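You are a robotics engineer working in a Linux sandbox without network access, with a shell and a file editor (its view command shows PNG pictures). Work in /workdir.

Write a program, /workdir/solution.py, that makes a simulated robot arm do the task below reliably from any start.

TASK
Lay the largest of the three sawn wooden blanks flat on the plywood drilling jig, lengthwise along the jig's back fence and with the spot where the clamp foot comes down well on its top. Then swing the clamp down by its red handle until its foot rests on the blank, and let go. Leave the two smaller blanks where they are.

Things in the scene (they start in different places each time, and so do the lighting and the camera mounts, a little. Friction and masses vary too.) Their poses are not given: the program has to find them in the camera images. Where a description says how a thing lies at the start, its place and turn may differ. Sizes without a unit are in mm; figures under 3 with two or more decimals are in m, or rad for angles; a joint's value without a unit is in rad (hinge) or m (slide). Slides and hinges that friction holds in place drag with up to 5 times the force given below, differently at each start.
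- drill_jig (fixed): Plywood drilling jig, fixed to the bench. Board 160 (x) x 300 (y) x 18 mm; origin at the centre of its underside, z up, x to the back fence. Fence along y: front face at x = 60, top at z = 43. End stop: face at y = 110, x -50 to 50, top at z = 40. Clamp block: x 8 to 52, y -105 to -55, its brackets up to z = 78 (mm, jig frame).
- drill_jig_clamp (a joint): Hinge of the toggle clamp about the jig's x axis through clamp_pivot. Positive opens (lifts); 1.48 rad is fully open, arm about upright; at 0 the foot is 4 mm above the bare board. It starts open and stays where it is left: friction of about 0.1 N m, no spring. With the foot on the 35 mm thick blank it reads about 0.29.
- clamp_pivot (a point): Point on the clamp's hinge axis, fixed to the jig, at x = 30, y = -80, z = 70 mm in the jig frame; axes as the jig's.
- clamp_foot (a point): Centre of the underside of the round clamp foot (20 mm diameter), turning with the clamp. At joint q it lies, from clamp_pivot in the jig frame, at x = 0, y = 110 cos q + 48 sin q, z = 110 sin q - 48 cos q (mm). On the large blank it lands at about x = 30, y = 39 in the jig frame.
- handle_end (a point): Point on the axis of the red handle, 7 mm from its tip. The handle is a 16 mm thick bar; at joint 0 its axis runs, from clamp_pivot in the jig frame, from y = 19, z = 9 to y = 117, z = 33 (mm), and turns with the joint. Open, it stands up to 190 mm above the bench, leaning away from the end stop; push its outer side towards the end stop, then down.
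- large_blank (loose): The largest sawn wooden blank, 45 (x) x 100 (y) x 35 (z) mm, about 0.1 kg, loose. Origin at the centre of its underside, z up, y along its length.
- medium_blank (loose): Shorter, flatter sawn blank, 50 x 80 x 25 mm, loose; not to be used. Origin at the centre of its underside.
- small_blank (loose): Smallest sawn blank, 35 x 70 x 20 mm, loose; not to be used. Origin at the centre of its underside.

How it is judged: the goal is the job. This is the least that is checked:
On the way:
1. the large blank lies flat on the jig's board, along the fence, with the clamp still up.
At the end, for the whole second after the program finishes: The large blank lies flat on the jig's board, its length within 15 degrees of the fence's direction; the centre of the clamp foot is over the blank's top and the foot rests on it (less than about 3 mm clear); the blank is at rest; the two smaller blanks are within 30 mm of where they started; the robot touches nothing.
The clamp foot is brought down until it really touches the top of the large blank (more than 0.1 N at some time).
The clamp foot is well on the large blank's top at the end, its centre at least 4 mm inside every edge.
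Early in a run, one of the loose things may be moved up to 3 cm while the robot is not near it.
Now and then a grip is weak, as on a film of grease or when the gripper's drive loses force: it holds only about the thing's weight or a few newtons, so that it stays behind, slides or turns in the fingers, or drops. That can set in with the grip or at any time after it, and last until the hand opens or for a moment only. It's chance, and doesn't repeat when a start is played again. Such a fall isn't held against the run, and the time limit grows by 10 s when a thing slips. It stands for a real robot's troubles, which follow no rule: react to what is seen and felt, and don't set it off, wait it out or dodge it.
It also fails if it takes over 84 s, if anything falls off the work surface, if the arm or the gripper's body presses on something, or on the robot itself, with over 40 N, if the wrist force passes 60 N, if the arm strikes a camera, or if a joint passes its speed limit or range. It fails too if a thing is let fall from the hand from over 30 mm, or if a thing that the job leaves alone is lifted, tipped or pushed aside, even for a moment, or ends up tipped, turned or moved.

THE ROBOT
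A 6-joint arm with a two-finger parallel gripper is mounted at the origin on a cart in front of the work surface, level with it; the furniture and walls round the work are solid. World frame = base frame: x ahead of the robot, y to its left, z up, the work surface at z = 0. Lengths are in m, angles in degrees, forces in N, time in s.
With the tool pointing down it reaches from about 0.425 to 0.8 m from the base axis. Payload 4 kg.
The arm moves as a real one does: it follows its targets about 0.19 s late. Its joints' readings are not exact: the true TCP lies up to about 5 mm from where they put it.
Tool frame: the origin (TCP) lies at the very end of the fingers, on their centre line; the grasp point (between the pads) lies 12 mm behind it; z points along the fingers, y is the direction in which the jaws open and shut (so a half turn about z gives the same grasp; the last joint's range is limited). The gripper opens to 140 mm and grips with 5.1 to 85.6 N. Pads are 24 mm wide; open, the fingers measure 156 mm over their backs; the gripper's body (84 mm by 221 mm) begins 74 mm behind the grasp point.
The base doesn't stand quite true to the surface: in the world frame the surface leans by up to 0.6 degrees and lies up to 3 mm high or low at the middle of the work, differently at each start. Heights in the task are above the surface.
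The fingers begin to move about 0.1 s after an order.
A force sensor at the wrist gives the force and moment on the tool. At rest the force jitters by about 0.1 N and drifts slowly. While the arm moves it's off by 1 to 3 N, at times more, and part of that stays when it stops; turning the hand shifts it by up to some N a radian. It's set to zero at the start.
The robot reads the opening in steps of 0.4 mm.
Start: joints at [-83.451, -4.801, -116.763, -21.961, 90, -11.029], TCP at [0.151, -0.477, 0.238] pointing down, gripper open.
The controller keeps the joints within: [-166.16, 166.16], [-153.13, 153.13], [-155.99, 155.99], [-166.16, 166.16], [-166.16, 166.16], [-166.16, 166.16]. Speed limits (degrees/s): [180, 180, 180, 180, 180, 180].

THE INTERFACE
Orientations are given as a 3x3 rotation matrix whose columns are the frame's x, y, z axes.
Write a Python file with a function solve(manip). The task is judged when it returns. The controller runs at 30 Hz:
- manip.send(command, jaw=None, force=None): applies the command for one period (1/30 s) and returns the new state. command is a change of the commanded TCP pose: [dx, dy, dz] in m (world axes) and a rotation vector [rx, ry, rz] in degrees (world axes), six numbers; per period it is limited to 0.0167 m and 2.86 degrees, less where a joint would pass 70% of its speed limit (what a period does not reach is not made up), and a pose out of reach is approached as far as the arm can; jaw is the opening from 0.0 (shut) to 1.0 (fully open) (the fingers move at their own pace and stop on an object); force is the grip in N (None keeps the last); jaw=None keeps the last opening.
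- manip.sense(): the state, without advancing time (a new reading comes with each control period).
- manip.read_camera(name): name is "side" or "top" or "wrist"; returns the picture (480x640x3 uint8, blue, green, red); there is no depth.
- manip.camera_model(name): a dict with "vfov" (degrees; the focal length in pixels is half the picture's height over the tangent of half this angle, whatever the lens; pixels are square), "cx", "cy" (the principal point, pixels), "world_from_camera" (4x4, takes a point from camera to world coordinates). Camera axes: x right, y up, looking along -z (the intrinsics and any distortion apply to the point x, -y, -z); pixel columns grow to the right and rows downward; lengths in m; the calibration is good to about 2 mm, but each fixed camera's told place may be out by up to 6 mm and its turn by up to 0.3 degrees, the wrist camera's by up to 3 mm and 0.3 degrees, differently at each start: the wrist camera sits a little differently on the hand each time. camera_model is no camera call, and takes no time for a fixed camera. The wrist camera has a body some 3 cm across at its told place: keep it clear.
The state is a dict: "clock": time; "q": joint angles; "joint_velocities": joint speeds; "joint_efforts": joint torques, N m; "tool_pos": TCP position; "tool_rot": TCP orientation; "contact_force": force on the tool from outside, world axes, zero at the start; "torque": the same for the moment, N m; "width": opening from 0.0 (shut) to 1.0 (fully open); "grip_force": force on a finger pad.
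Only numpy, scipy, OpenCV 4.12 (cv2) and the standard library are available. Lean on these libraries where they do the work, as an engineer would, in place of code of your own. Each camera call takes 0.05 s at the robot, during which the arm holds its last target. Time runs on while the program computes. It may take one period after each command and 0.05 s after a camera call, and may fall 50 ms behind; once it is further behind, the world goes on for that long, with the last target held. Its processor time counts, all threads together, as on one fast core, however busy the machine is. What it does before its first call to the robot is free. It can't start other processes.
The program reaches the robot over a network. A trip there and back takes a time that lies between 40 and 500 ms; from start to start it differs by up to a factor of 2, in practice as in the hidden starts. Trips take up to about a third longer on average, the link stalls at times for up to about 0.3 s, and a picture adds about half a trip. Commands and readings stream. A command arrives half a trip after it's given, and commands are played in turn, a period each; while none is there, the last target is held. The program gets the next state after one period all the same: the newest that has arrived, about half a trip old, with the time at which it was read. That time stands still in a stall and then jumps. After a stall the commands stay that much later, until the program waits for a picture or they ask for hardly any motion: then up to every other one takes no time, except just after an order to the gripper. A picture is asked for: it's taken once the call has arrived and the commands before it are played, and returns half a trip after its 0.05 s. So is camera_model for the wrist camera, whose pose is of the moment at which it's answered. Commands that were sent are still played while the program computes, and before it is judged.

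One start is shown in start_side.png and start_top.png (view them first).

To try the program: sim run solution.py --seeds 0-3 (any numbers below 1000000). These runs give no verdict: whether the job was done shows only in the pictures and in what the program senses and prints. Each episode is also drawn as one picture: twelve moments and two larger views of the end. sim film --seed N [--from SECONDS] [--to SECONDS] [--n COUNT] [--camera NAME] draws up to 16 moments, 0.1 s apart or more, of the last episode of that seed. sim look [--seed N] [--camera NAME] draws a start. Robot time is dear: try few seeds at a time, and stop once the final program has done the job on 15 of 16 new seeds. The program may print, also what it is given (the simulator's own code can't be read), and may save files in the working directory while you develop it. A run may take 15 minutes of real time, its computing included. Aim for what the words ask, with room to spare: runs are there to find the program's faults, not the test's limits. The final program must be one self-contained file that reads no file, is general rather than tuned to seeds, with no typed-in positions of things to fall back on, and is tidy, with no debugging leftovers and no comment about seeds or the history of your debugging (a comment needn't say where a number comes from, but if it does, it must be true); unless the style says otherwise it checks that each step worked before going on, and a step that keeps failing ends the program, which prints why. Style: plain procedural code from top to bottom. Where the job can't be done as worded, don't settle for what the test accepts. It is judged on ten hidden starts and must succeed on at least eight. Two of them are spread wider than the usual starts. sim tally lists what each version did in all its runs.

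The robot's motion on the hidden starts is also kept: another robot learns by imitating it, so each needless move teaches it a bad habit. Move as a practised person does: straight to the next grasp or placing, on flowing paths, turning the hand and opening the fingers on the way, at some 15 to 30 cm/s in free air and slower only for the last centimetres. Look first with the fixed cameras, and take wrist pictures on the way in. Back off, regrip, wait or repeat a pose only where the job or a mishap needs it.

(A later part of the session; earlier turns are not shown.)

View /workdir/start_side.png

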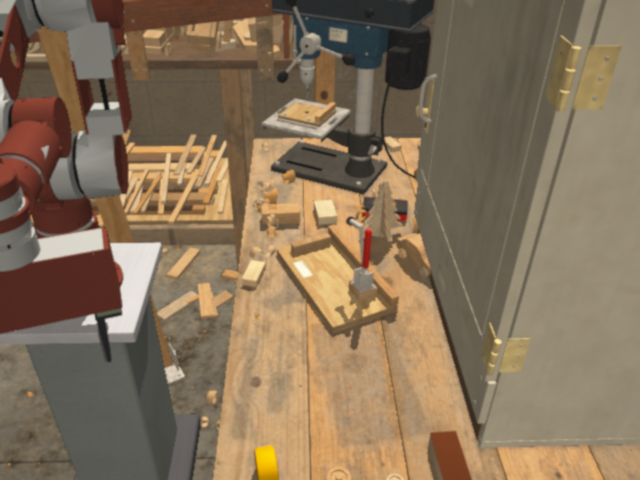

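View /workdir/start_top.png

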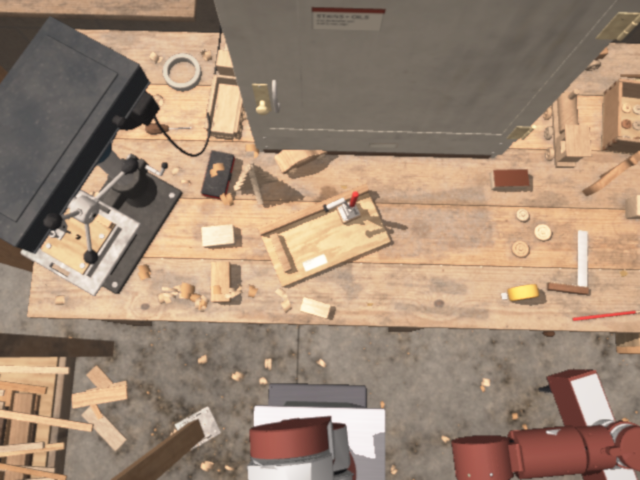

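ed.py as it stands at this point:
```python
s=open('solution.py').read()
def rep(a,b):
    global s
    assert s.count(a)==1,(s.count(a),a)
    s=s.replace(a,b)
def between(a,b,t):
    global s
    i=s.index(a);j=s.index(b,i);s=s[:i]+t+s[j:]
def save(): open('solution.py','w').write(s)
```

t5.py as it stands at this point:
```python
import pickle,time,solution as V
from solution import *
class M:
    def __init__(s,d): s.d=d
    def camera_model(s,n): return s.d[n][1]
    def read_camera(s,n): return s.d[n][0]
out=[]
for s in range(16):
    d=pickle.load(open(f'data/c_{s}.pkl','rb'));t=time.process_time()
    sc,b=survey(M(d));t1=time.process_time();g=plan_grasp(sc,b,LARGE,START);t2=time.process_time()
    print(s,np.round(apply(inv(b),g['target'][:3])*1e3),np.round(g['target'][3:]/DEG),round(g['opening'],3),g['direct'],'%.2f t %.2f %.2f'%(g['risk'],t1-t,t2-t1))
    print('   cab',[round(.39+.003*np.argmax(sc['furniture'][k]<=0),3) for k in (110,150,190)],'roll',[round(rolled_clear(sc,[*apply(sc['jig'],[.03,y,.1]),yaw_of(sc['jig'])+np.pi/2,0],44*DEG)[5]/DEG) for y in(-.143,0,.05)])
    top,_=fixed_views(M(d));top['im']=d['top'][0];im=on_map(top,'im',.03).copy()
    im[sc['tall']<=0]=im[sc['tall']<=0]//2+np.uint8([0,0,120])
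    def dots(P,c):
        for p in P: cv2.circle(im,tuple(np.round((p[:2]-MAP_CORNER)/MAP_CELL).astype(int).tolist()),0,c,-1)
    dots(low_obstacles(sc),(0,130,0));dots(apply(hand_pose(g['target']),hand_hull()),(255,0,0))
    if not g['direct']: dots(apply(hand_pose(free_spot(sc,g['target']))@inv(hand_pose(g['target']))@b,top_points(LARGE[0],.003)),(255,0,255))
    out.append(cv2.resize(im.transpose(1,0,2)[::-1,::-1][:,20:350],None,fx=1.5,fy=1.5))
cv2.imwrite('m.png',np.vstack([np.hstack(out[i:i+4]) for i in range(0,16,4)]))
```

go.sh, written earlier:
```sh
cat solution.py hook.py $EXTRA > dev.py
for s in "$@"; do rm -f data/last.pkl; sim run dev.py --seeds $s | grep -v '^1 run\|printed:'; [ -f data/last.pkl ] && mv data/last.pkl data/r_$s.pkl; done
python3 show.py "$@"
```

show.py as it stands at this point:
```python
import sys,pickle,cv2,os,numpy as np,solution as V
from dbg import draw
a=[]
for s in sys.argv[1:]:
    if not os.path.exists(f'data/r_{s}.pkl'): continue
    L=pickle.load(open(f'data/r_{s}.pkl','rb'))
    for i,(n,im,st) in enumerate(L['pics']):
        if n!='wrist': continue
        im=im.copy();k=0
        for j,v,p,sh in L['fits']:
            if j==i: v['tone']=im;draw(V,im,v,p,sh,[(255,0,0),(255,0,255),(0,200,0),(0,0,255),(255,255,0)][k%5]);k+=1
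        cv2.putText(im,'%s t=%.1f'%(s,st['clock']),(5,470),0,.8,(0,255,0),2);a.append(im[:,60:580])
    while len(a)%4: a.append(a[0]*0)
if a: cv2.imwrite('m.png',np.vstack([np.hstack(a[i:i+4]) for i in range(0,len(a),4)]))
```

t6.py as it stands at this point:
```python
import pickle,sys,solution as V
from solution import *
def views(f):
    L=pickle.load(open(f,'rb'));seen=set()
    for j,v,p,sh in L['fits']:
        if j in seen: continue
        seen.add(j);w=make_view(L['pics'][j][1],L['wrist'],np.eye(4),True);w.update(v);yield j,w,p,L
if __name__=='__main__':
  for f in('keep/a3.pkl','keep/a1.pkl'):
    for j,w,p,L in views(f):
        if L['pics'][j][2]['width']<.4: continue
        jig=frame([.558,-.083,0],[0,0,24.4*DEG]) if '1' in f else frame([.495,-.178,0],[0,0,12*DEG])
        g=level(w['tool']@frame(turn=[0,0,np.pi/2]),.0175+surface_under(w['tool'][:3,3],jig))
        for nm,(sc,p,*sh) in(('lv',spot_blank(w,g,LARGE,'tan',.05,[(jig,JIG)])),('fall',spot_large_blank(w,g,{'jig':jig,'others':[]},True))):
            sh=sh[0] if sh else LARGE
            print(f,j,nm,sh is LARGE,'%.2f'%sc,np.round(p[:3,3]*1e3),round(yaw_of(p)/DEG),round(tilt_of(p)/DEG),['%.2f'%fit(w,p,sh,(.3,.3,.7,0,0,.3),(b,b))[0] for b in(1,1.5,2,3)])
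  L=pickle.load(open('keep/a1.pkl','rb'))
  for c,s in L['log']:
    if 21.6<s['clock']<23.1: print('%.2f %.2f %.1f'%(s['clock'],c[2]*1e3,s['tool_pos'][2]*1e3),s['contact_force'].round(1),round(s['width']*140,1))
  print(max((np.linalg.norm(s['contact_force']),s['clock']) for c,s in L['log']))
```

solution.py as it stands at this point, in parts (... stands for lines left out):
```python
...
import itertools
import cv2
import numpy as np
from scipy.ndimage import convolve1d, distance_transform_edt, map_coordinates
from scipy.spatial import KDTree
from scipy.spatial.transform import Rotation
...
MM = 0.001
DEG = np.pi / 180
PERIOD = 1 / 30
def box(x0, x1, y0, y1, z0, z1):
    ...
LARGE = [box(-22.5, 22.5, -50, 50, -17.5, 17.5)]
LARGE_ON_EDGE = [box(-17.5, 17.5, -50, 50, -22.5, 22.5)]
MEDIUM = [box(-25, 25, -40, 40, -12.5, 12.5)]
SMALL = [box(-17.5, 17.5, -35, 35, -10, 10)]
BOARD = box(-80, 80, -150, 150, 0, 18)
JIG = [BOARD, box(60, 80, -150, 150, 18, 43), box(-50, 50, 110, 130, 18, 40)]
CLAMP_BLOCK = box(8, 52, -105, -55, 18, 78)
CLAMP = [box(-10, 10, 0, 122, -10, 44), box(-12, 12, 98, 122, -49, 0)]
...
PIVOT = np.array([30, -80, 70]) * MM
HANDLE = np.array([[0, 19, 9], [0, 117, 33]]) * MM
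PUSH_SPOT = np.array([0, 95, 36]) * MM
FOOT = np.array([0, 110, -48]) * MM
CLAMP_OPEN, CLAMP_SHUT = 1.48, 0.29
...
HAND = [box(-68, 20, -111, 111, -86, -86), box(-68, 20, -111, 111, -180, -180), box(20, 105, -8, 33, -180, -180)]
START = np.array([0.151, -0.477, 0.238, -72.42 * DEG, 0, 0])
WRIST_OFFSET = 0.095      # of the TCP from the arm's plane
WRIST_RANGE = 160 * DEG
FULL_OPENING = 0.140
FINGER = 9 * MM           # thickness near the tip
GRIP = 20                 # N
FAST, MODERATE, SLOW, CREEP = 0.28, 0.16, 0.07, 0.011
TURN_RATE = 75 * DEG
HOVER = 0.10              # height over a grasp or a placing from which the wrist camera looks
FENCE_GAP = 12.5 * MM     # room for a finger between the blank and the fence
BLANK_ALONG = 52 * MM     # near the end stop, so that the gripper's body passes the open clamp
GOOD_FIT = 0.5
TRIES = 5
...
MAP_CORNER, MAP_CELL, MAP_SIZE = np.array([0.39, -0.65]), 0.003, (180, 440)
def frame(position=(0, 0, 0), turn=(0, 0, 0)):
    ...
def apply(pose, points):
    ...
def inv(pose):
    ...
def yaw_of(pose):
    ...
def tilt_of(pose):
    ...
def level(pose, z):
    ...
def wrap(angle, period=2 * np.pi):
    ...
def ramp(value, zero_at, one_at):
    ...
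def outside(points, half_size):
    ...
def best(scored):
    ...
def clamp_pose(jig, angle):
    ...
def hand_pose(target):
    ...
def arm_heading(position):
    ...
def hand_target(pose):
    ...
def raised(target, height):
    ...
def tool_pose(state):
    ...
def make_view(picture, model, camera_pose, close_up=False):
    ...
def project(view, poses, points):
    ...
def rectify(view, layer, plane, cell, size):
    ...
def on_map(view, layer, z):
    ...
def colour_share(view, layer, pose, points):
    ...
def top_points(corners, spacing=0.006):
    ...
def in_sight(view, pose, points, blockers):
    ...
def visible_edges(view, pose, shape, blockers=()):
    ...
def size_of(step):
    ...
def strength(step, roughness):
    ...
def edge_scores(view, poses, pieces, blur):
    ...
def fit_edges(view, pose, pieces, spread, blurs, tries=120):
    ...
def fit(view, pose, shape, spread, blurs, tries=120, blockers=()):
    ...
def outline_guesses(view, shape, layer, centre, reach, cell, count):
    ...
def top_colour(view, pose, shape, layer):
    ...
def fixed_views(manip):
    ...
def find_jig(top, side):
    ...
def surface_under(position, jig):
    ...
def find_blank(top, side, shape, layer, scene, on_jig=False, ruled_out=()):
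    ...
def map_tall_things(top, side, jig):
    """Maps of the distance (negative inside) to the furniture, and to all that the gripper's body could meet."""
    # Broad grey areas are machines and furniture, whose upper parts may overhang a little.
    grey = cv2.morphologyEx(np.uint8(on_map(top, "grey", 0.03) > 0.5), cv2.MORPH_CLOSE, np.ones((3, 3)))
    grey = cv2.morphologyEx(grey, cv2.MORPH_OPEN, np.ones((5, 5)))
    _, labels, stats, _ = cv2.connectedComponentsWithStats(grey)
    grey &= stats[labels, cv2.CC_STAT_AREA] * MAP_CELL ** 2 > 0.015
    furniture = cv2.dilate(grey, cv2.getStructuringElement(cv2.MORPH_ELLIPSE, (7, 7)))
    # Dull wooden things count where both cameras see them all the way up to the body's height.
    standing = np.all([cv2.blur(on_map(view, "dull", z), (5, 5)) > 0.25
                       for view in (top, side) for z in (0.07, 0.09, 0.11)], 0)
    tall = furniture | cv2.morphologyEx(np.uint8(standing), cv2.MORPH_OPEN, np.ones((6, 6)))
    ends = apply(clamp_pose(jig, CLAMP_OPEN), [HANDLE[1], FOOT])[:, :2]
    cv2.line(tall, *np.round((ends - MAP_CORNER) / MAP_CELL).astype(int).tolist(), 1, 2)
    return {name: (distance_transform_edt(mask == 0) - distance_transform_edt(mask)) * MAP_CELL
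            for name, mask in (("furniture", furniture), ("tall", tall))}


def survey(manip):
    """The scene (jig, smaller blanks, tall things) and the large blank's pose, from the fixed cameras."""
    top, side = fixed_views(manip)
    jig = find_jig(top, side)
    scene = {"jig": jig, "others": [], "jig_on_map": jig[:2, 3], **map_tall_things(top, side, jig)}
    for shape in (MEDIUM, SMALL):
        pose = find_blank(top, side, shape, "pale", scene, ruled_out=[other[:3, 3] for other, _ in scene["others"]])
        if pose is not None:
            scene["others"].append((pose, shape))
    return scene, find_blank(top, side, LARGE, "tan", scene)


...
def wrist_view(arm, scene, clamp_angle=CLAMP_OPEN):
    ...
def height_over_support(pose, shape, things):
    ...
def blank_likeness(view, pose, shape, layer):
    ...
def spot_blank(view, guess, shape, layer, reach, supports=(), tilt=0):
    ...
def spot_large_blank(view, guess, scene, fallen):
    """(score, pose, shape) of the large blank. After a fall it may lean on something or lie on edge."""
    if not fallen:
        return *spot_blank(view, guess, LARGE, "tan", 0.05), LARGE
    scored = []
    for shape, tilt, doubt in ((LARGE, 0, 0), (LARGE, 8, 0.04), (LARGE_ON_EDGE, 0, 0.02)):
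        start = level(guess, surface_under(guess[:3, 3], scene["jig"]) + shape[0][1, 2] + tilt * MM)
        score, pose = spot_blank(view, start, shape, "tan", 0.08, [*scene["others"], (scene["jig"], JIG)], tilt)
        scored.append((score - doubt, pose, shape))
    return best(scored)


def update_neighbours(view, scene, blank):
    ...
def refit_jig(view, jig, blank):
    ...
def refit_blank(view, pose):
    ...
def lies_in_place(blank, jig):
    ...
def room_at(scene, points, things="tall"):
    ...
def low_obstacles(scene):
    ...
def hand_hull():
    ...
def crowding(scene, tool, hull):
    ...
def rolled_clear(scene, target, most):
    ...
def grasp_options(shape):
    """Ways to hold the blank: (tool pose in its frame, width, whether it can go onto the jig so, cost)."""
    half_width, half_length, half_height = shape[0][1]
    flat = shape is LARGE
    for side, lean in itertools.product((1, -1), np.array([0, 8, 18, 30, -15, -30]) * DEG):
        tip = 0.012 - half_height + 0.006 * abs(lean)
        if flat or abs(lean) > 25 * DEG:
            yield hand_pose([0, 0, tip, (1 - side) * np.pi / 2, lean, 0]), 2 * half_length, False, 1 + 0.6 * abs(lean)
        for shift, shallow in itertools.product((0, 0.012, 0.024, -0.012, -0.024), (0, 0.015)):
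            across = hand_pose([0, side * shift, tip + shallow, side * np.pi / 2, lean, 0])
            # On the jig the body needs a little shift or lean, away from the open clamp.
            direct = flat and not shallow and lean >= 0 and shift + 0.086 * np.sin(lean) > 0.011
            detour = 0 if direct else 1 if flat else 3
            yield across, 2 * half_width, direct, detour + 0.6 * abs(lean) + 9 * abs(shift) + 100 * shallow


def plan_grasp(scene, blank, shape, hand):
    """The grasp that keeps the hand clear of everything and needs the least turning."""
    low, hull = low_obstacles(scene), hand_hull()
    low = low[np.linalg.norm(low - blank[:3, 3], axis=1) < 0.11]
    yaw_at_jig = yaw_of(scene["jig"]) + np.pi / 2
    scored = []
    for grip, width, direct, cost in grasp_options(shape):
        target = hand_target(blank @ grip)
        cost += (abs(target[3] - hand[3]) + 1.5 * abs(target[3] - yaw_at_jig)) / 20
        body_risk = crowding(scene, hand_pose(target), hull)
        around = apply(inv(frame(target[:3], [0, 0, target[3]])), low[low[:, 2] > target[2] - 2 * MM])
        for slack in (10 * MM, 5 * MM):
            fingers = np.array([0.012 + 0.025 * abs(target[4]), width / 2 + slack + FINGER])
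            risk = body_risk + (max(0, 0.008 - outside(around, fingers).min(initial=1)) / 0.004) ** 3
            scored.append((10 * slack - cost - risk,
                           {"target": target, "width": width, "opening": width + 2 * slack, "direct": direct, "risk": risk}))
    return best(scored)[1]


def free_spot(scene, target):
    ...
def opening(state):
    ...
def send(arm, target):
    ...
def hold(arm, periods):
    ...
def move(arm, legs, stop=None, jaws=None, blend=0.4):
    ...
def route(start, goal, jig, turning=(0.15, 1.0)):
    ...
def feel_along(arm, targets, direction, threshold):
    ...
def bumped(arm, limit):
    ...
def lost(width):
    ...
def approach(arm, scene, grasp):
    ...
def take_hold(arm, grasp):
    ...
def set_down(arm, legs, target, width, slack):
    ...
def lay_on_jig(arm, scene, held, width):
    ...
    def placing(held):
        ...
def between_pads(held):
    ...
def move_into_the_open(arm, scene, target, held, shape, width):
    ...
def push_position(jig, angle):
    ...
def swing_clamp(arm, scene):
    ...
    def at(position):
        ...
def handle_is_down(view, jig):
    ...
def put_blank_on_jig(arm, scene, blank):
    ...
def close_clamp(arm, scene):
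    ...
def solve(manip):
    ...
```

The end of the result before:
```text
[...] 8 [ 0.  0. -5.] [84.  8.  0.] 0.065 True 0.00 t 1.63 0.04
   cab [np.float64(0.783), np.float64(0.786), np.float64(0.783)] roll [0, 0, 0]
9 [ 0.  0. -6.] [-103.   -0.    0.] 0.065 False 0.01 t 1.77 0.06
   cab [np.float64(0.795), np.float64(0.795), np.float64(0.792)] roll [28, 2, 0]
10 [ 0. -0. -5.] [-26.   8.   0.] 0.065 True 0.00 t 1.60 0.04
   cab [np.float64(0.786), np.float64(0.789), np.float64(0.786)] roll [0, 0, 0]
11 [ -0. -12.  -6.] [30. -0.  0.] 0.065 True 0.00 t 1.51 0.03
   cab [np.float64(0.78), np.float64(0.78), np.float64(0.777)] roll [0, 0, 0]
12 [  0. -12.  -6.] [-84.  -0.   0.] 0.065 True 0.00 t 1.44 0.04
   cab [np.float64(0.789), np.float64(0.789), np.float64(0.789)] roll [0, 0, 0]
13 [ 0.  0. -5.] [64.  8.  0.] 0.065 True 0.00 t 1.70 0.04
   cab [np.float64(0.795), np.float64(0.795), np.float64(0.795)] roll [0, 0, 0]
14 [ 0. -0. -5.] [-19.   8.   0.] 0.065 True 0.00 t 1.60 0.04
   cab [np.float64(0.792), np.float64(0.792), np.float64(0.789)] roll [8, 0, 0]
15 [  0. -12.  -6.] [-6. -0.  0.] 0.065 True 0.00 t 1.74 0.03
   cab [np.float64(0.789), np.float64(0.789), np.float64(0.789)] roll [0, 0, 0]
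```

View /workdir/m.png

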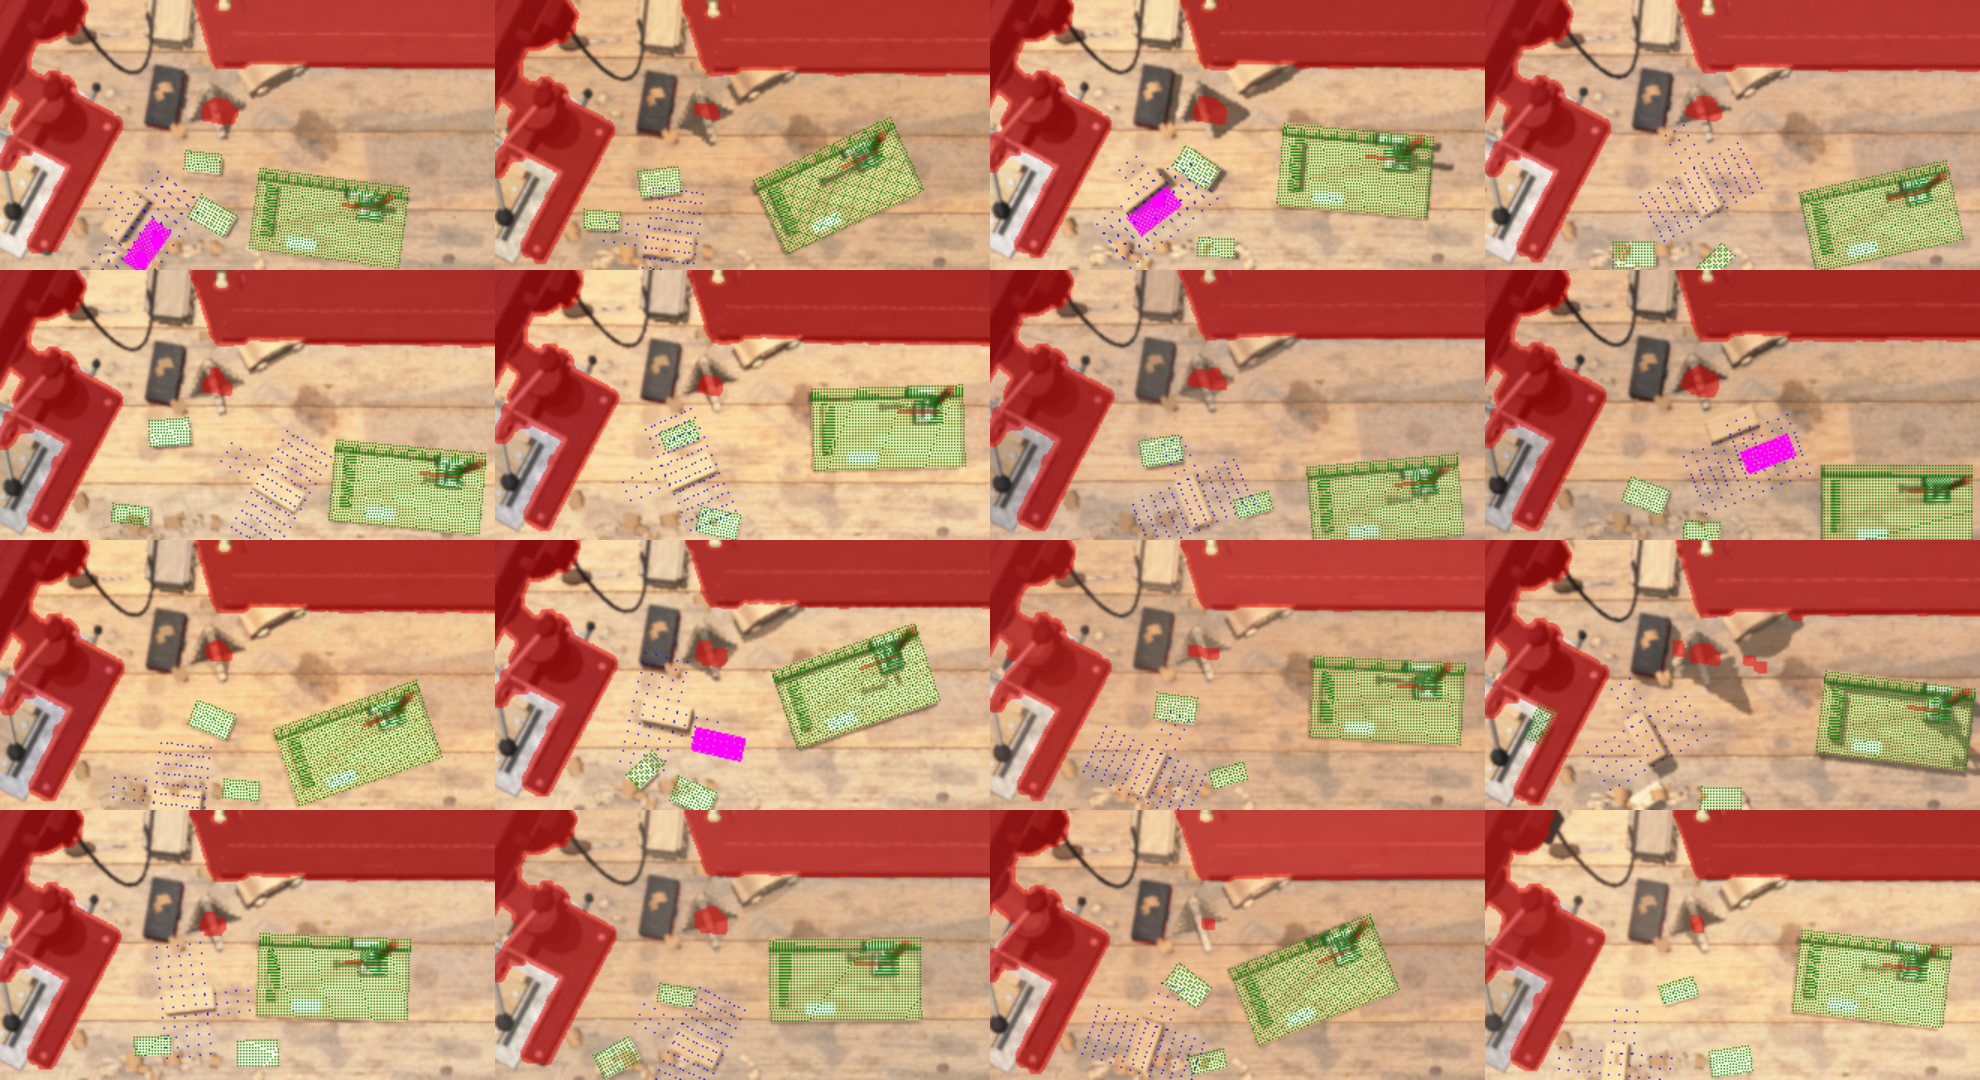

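```bash
cd /workdir; python3 - <<'E'
from ed import *
between('    for side, lean in itertools.product((1, -1), np.array','def plan_grasp','''    places = [(shift, 0) for shift in (0, 6, 12, 18, 26, -12, -24)] + [(shift, 15) for shift in (0, 24, -24)]
    for side, lean in itertools.product((1, -1), np.array([0, 8, 15, 22, 30, -15, -30]) * DEG):
        tip = 0.012 - half_height + 0.006 * abs(lean)
        if flat or abs(lean) > 25 * DEG:
            yield hand_pose([0, 0, tip, (1 - side) * np.pi / 2, lean, 0]), 2 * half_length, False, 1 + 0.6 * abs(lean)
        for shift, shallow in np.array(places) * MM:
            across = hand_pose([0, side * shift, tip + shallow, side * np.pi / 2, lean, 0])
            # On the jig the body needs a little shift or lean, away from the open clamp.
            away = shift + 0.086 * np.sin(lean)
            direct = flat and not shallow and lean >= 0 and away > 0.005
            detour = 0.15 * (away < 0.011) if direct else 1 if flat else 3
            yield across, 2 * half_width, direct, detour + 0.6 * abs(lean) + 9 * abs(shift) + 100 * shallow


''')
between('    tall = furniture | cv2','def survey','''    standing = cv2.erode(np.uint8(standing), np.ones((5, 5)))
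    tall = furniture | cv2.morphologyEx(standing, cv2.MORPH_OPEN, np.ones((2, 2)))
    ends = apply(clamp_pose(jig, CLAMP_OPEN), [HANDLE[1], FOOT])[:, :2]
    cv2.line(tall, *np.round((ends - MAP_CORNER) / MAP_CELL).astype(int).tolist(), 1, 2)
    return {name: (distance_transform_edt(mask == 0) - distance_transform_edt(mask)) * MAP_CELL
            for name, mask in (("furniture", furniture), ("tall", tall))}


''')
rep('(LARGE_ON_EDGE, 0, 0.02)','(LARGE_ON_EDGE, 0, 0.04)')
save()
E
OMP_NUM_THREADS=1 python3 t5.py | grep -v cab;  bash go.sh 3 1 9
```

View /workdir/m.png

```text
0 [ 0. -0. -4.] [ 54. -15.   0.] 0.12 False 0.00 t 1.63 0.04
1 [ 0. -0. -5.] [83.  8.  0.] 0.065 True 0.00 t 1.48 0.04
2 [ 0.  0. -4.] [ 38. -15.   0.] 0.12 False 0.00 t 1.50 0.04
3 [ 0.  0. -5.] [29.  8.  0.] 0.065 True 0.00 t 1.57 0.03
4 [ 0.  0. -5.] [59.  8.  0.] 0.065 True 0.00 t 1.56 0.04
5 [ 0.  0. -5.] [114.   8.   0.] 0.065 True 0.00 t 1.57 0.04
6 [-0.  0. -5.] [24.  8.  0.] 0.065 True 0.00 t 1.62 0.06
7 [ 0. -0. -4.] [ 22. -15.   0.] 0.12 False 0.01 t 1.57 0.04
8 [ 0.  0. -5.] [84.  8.  0.] 0.065 True 0.00 t 1.59 0.05
9 [ 0. 12. -6.] [-103.   -0.    0.] 0.065 True 0.03 t 1.68 0.05
10 [ 0. -0. -5.] [-26.   8.   0.] 0.065 True 0.00 t 1.62 0.05
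11 [ -0. -12.  -6.] [30. -0.  0.] 0.065 True 0.00 t 1.50 0.04
12 [ 0.  0. -5.] [96.  8.  0.] 0.065 True 0.00 t 1.56 0.04
13 [ 0.  0. -5.] [64.  8.  0.] 0.065 True 0.00 t 1.66 0.04
14 [ 0. -0. -5.] [-19.   8.   0.] 0.065 True 0.00 t 1.63 0.04
15 [  0. -12.  -6.] [-6. -0.  0.] 0.065 True 0.00 t 1.42 0.04
seed 3: ran (20.18 s, 1.02 s of it while the program computed)
  peaks (forces smoothed over 0.04 s; joint_speed as a share of its limit): {'wrist_N': 23.96, 'joint_speed': 0.58}
      1.5 survey jig (496.8 -184.1 0.0 yaw 12.4 tilt 0.0) blank (547.8 178.0 17.5 yaw 118.8 tilt 0.0) others ['(419.3 311.3 12.5 yaw 0.7 tilt 0.0)', '(404.5 147.7 10.0 yaw 44.2 tilt 0.0)']
      1.5 plan_grasp off [ 0.  0. -5.] yaw 29 lean 8 open 65 direct True risk 0.00
      5.4 fit_edges calib 0.72 (0.7 -0.1 0.0 yaw 0.0 tilt 0.0)
      5.5 spot_blank tan 0.48 (567.7 176.0 13.3 yaw 119.3 tilt 0.0)
      5.5 plan_grasp off [  0. -12.  -6.] yaw 29 lean -0 open 65 direct True risk 0.02
      9.8 refit_blank 0.59 rel (-0.3 1.0 1.5 yaw -0.4 tilt 0.0)
      9.9 refit_jig (494.6 -179.3 -4.5 yaw 11.8 tilt 0.0) 0.62
     12.0 feel_along True after 3.5 mm (cmd 9.2)
     12.7 refit_blank 0.70 rel (-1.1 1.2 1.1 yaw 0.5 tilt 0.0)
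     12.7 lies_in_place True (26.3 51.1 36.6 yaw -179.5 tilt 0.0)
     17.6 feel_along True after 9.4 mm (cmd 17.1)
     18.8 lies_in_place True (27.8 56.0 36.6 yaw -179.6 tilt 0.0)
    Done: the large blank is clamped along the fence.
seed 3 drawn, picture: /workdir/pics/film_21_3.png
seed 1: ran (21.2 s, 1.13 s of it while the program computed)
  peaks (forces smoothed over 0.04 s; joint_speed as a share of its limit): {'wrist_N': 22.81, 'joint_speed': 0.43}
      1.6 survey jig (557.4 -78.9 0.0 yaw 24.9 tilt 0.0) blank (437.7 261.4 17.5 yaw 172.7 tilt 0.0) others ['(565.0 279.7 12.5 yaw 6.8 tilt 0.0)', '(488.4 395.4 10.0 yaw 176.2 tilt 0.0)']
      1.6 plan_grasp off [ 0. -0. -5.] yaw 83 lean 8 open 65 direct True risk 0.00
      5.9 fit_edges calib 0.82 (-1.2 -2.1 0.0 yaw 0.0 tilt 0.0)
      6.0 spot_blank tan 0.61 (461.9 244.5 13.8 yaw 174.1 tilt 0.0)
      6.1 spot_blank pale 0.77 (565.0 272.2 9.4 yaw 6.6 tilt 0.0)
      6.1 plan_grasp off [-0.  0. -5.] yaw 84 lean 8 open 65 direct True risk 0.00
     10.6 refit_blank 0.73 rel (-0.4 0.8 0.4 yaw 0.1 tilt 0.0)
     10.6 refit_jig (558.6 -83.2 -1.3 yaw 24.5 tilt 0.0) 0.61
     13.0 feel_along True after 6.6 mm (cmd 12.5)
     13.7 refit_blank 0.66 rel (-1.6 -0.4 1.1 yaw 0.5 tilt 0.0)
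     13.7 lies_in_place True (26.9 52.5 36.6 yaw -179.5 tilt 0.0)
     18.6 feel_along True after 9.3 mm (cmd 16.4)
     19.8 lies_in_place True (26.7 50.6 36.6 yaw -178.8 tilt 0.0)
    Done: the large blank is clamped along the fence.
seed 1 drawn, picture: /workdir/pics/film_22_1.png
seed 9: ran (22.77 s, 1.18 s of it while the program computed)
  peaks (forces smoothed over 0.04 s; joint_speed as a share of its limit): {'wrist_N': 20.03, 'joint_speed': 0.47}
      1.6 survey jig (636.7 -113.2 0.0 yaw 18.8 tilt 0.0) blank (579.8 266.5 17.5 yaw 167.0 tilt 0.0) others ['(416.6 212.3 12.5 yaw 157.5 tilt 0.0)', '(469.2 307.9 10.0 yaw 42.9 tilt 0.0)']
      1.6 plan_grasp off [ 0. 12. -6.] yaw -103 lean -0 open 65 direct True risk 0.03
      5.8 fit_edges calib 0.79 (0.3 1.2 0.0 yaw 0.0 tilt 0.0)
      5.9 spot_blank tan 0.56 (589.7 275.0 11.0 yaw 167.9 tilt 0.0)
      6.0 spot_blank pale 0.57 (450.1 315.7 7.7 yaw 43.9 tilt 0.0)
      6.0 plan_grasp off [ 0. 12. -6.] yaw -102 lean -0 open 65 direct True risk 0.00
     12.4 refit_blank 0.73 rel (1.1 0.2 1.0 yaw 1.6 tilt 0.0)
     12.4 refit_jig (628.6 -115.9 -3.3 yaw 18.8 tilt 0.0) 0.65
     14.6 feel_along True after 5.0 mm (cmd 10.6)
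     15.4 refit_blank 0.75 rel (1.0 -0.9 -2.4 yaw 1.1 tilt 0.0)
     15.4 lies_in_place True (26.1 51.4 33.1 yaw 1.1 tilt 0.0)
     20.1 feel_along True after 8.4 mm (cmd 15.7)
     21.3 lies_in_place True (28.0 57.7 33.1 yaw 0.1 tilt 0.0)
    Done: the large blank is clamped along the fence.
seed 9 drawn, picture: /workdir/pics/film_23_9.png
```

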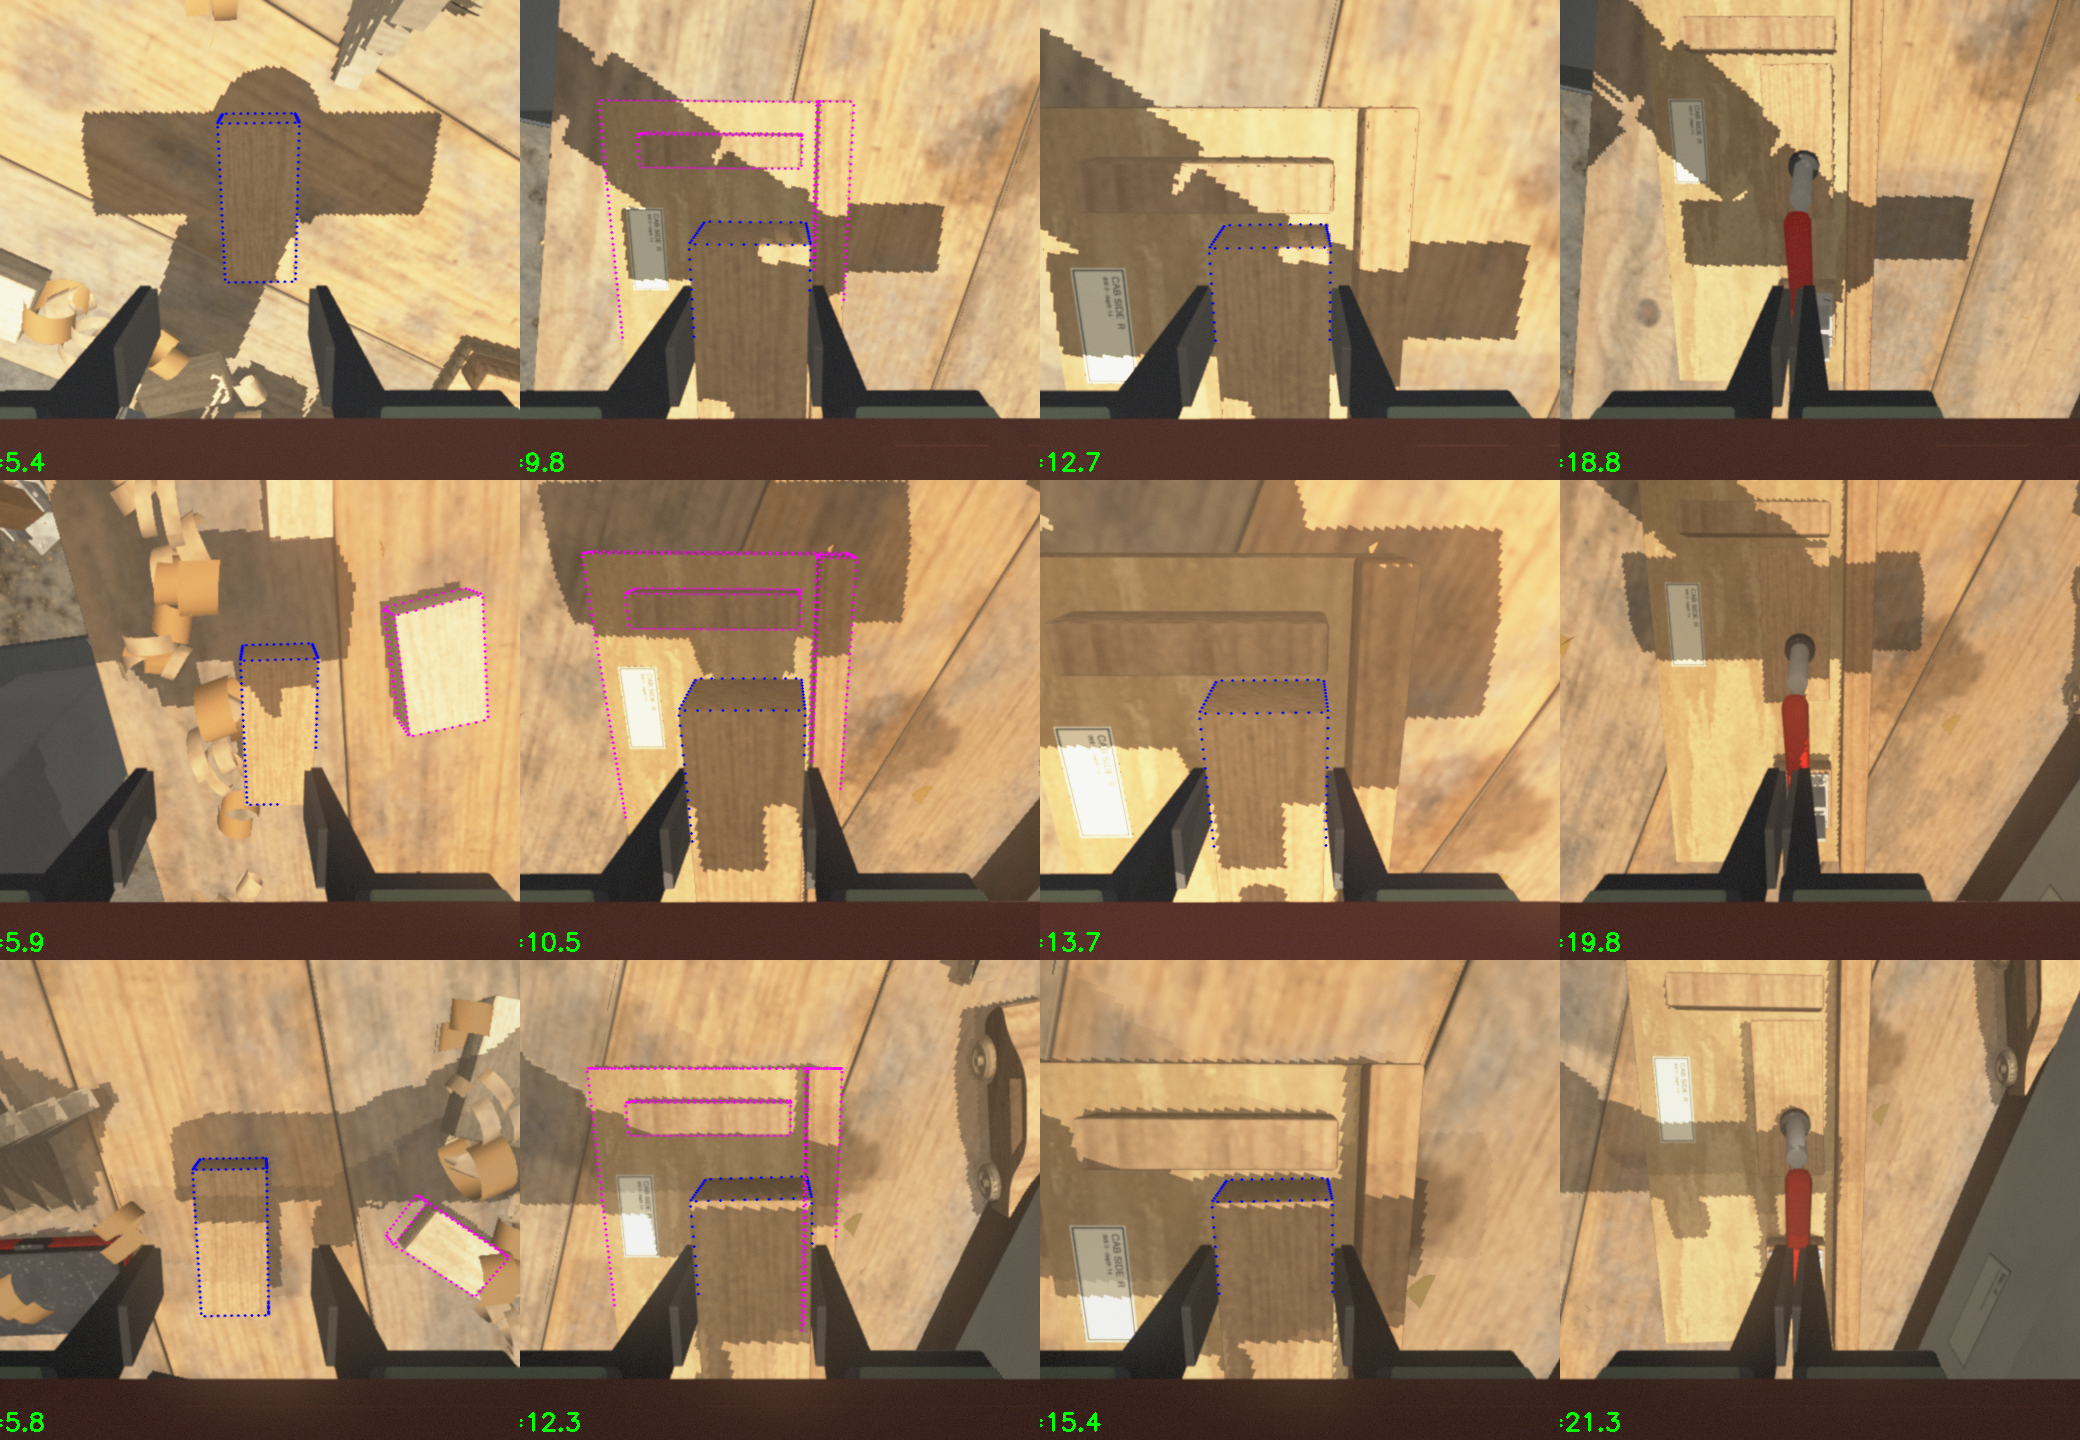

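```bash
cd /workdir; for s in 1 3 9; do cp data/r_$s.pkl keep/b$s.pkl; done; cat > trace.py <<'E'
import sys,pickle,cv2,numpy as np
rows=[]
for s in sys.argv[1:]:
    L=pickle.load(open(f'data/r_{s}.pkl','rb'))['log'];S=[x[1] for x in L]
    t,i=np.unique([x['clock'] for x in S],return_index=True);S=[S[k] for k in i]
    P=np.array([x['tool_pos'] for x in S]);F=np.array([x['contact_force'] for x in S]);v=np.r_[0,np.linalg.norm(np.diff(P,axis=0),axis=1)/np.diff(t)]
    im=np.full((260,1900,3),255,np.uint8);k=1900/max(25,t[-1]+1)
    for x in range(0,int(t[-1])+1): cv2.line(im,(int(x*k),0),(int(x*k),260),(235,)*3);cv2.putText(im,str(x),(int(x*k),255),0,.4,(0,0,0))
    for y in range(-20,50,10): cv2.line(im,(0,170-4*y),(1900,170-4*y),(220,)*3)
    for y,c in((F[:,0],(0,0,255)),(F[:,1],(0,170,0)),(F[:,2],(255,0,0)),(v*100,(0,0,0)),(np.array([x['width']*35 for x in S]),(200,0,200)),(np.array([x['grip_force'] for x in S]),(0,190,230))):
        cv2.polylines(im,[np.int32(np.c_[t*k,170-4*y])],False,c,1,cv2.LINE_AA)
    cv2.putText(im,s,(5,20),0,.7,(0,0,0),2);rows.append(im)
cv2.imwrite('m2.png',np.vstack(rows))
E
mv trace.py plot.py; python3 plot.py 3 1 9
cat > t8.py <<'E'
from t6 import *
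import glob
data=[]
for f in sorted(glob.glob('keep/*.pkl')):
    for j,w,p,L in views(f):
        if L['pics'][j][2]['width']<.38 or w['tool'][2,3]<.08: continue
        z=.0355 if (f,j) in(('keep/a1.pkl',6),('keep/a1.pkl',10)) else .0155
        data.append((f,j,w,level(w['tool']@frame(turn=[0,0,np.pi/2]),z)))
for fl,k in((.05,1),(.02,1),(.01,1.5),(.0,2)):
    V.strength=lambda st,r:(lambda s:s/(s+k*r+fl+1e-6))(size_of(st))
    o=[]
    for f,j,w,g in data:
        R=[]
        for st in outline_guesses(w,LARGE,'tan',g[:3,3],.06,.00125,8):
            _,p=fit(w,st,LARGE,(1.5,1.5,2,0,0,2),(3,3,2),80);_,p=fit(w,p,LARGE,(.6,.6,1.5,0,0,.6),(2,2,2),80);R.append((blank_likeness(w,p,LARGE,'tan'),p))
        R.sort(key=lambda x:-x[0]);p=R[0][1]
        b=[s for s,q in R if np.linalg.norm((q-p)[:2,3])>.005]
        o.append('%s%d %.2f/%.2f'%(f[5:-4]+':',j,R[0][0],b[0]))
    print(fl,k,' '.join(o))
E
OMP_NUM_THREADS=1 python3 t8.py
```

View /workdir/m2.png

View /workdir/pics/film_23_9.png

```text
0.05 1 a1:2 0.63/0.43 a1:3 0.73/0.53 a1:6 0.55/0.45 a1:7 0.67/0.45 a1:10 0.53/0.44 a3:2 0.61/0.47 a3:5 0.50/0.45 a3:8 0.51/0.45 a3:11 0.47/0.44 b1:2 0.62/0.46 b3:2 0.48/0.42 b9:2 0.57/0.42
0.02 1 a1:2 0.73/0.51 a1:3 0.82/0.61 a1:6 0.64/0.55 a1:7 0.76/0.52 a1:10 0.62/0.52 a3:2 0.69/0.55 a3:5 0.58/0.54 a3:8 0.59/0.51 a3:11 0.56/0.53 b1:2 0.72/0.54 b3:2 0.59/0.52 b9:2 0.66/0.53
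0.01 1.5 a1:2 0.72/0.49 a1:3 0.81/0.58 a1:6 0.61/0.53 a1:7 0.75/0.49 a1:10 0.60/0.50 a3:2 0.66/0.50 a3:5 0.53/0.52 a3:8 0.56/0.48 a3:11 0.54/0.50 b1:2 0.71/0.52 b3:2 0.58/0.48 b9:2 0.65/0.50
0.0 2 a1:2 0.70/0.48 a1:3 0.79/0.56 a1:6 0.59/0.51 a1:7 0.72/0.46 a1:10 0.58/0.48 a3:2 0.63/0.51 a3:5 0.54/0.52 a3:8 0.54/0.45 a3:11 0.53/0.48 b1:2 0.70/0.50 b3:2 0.57/0.47 b9:2 0.63/0.48
```

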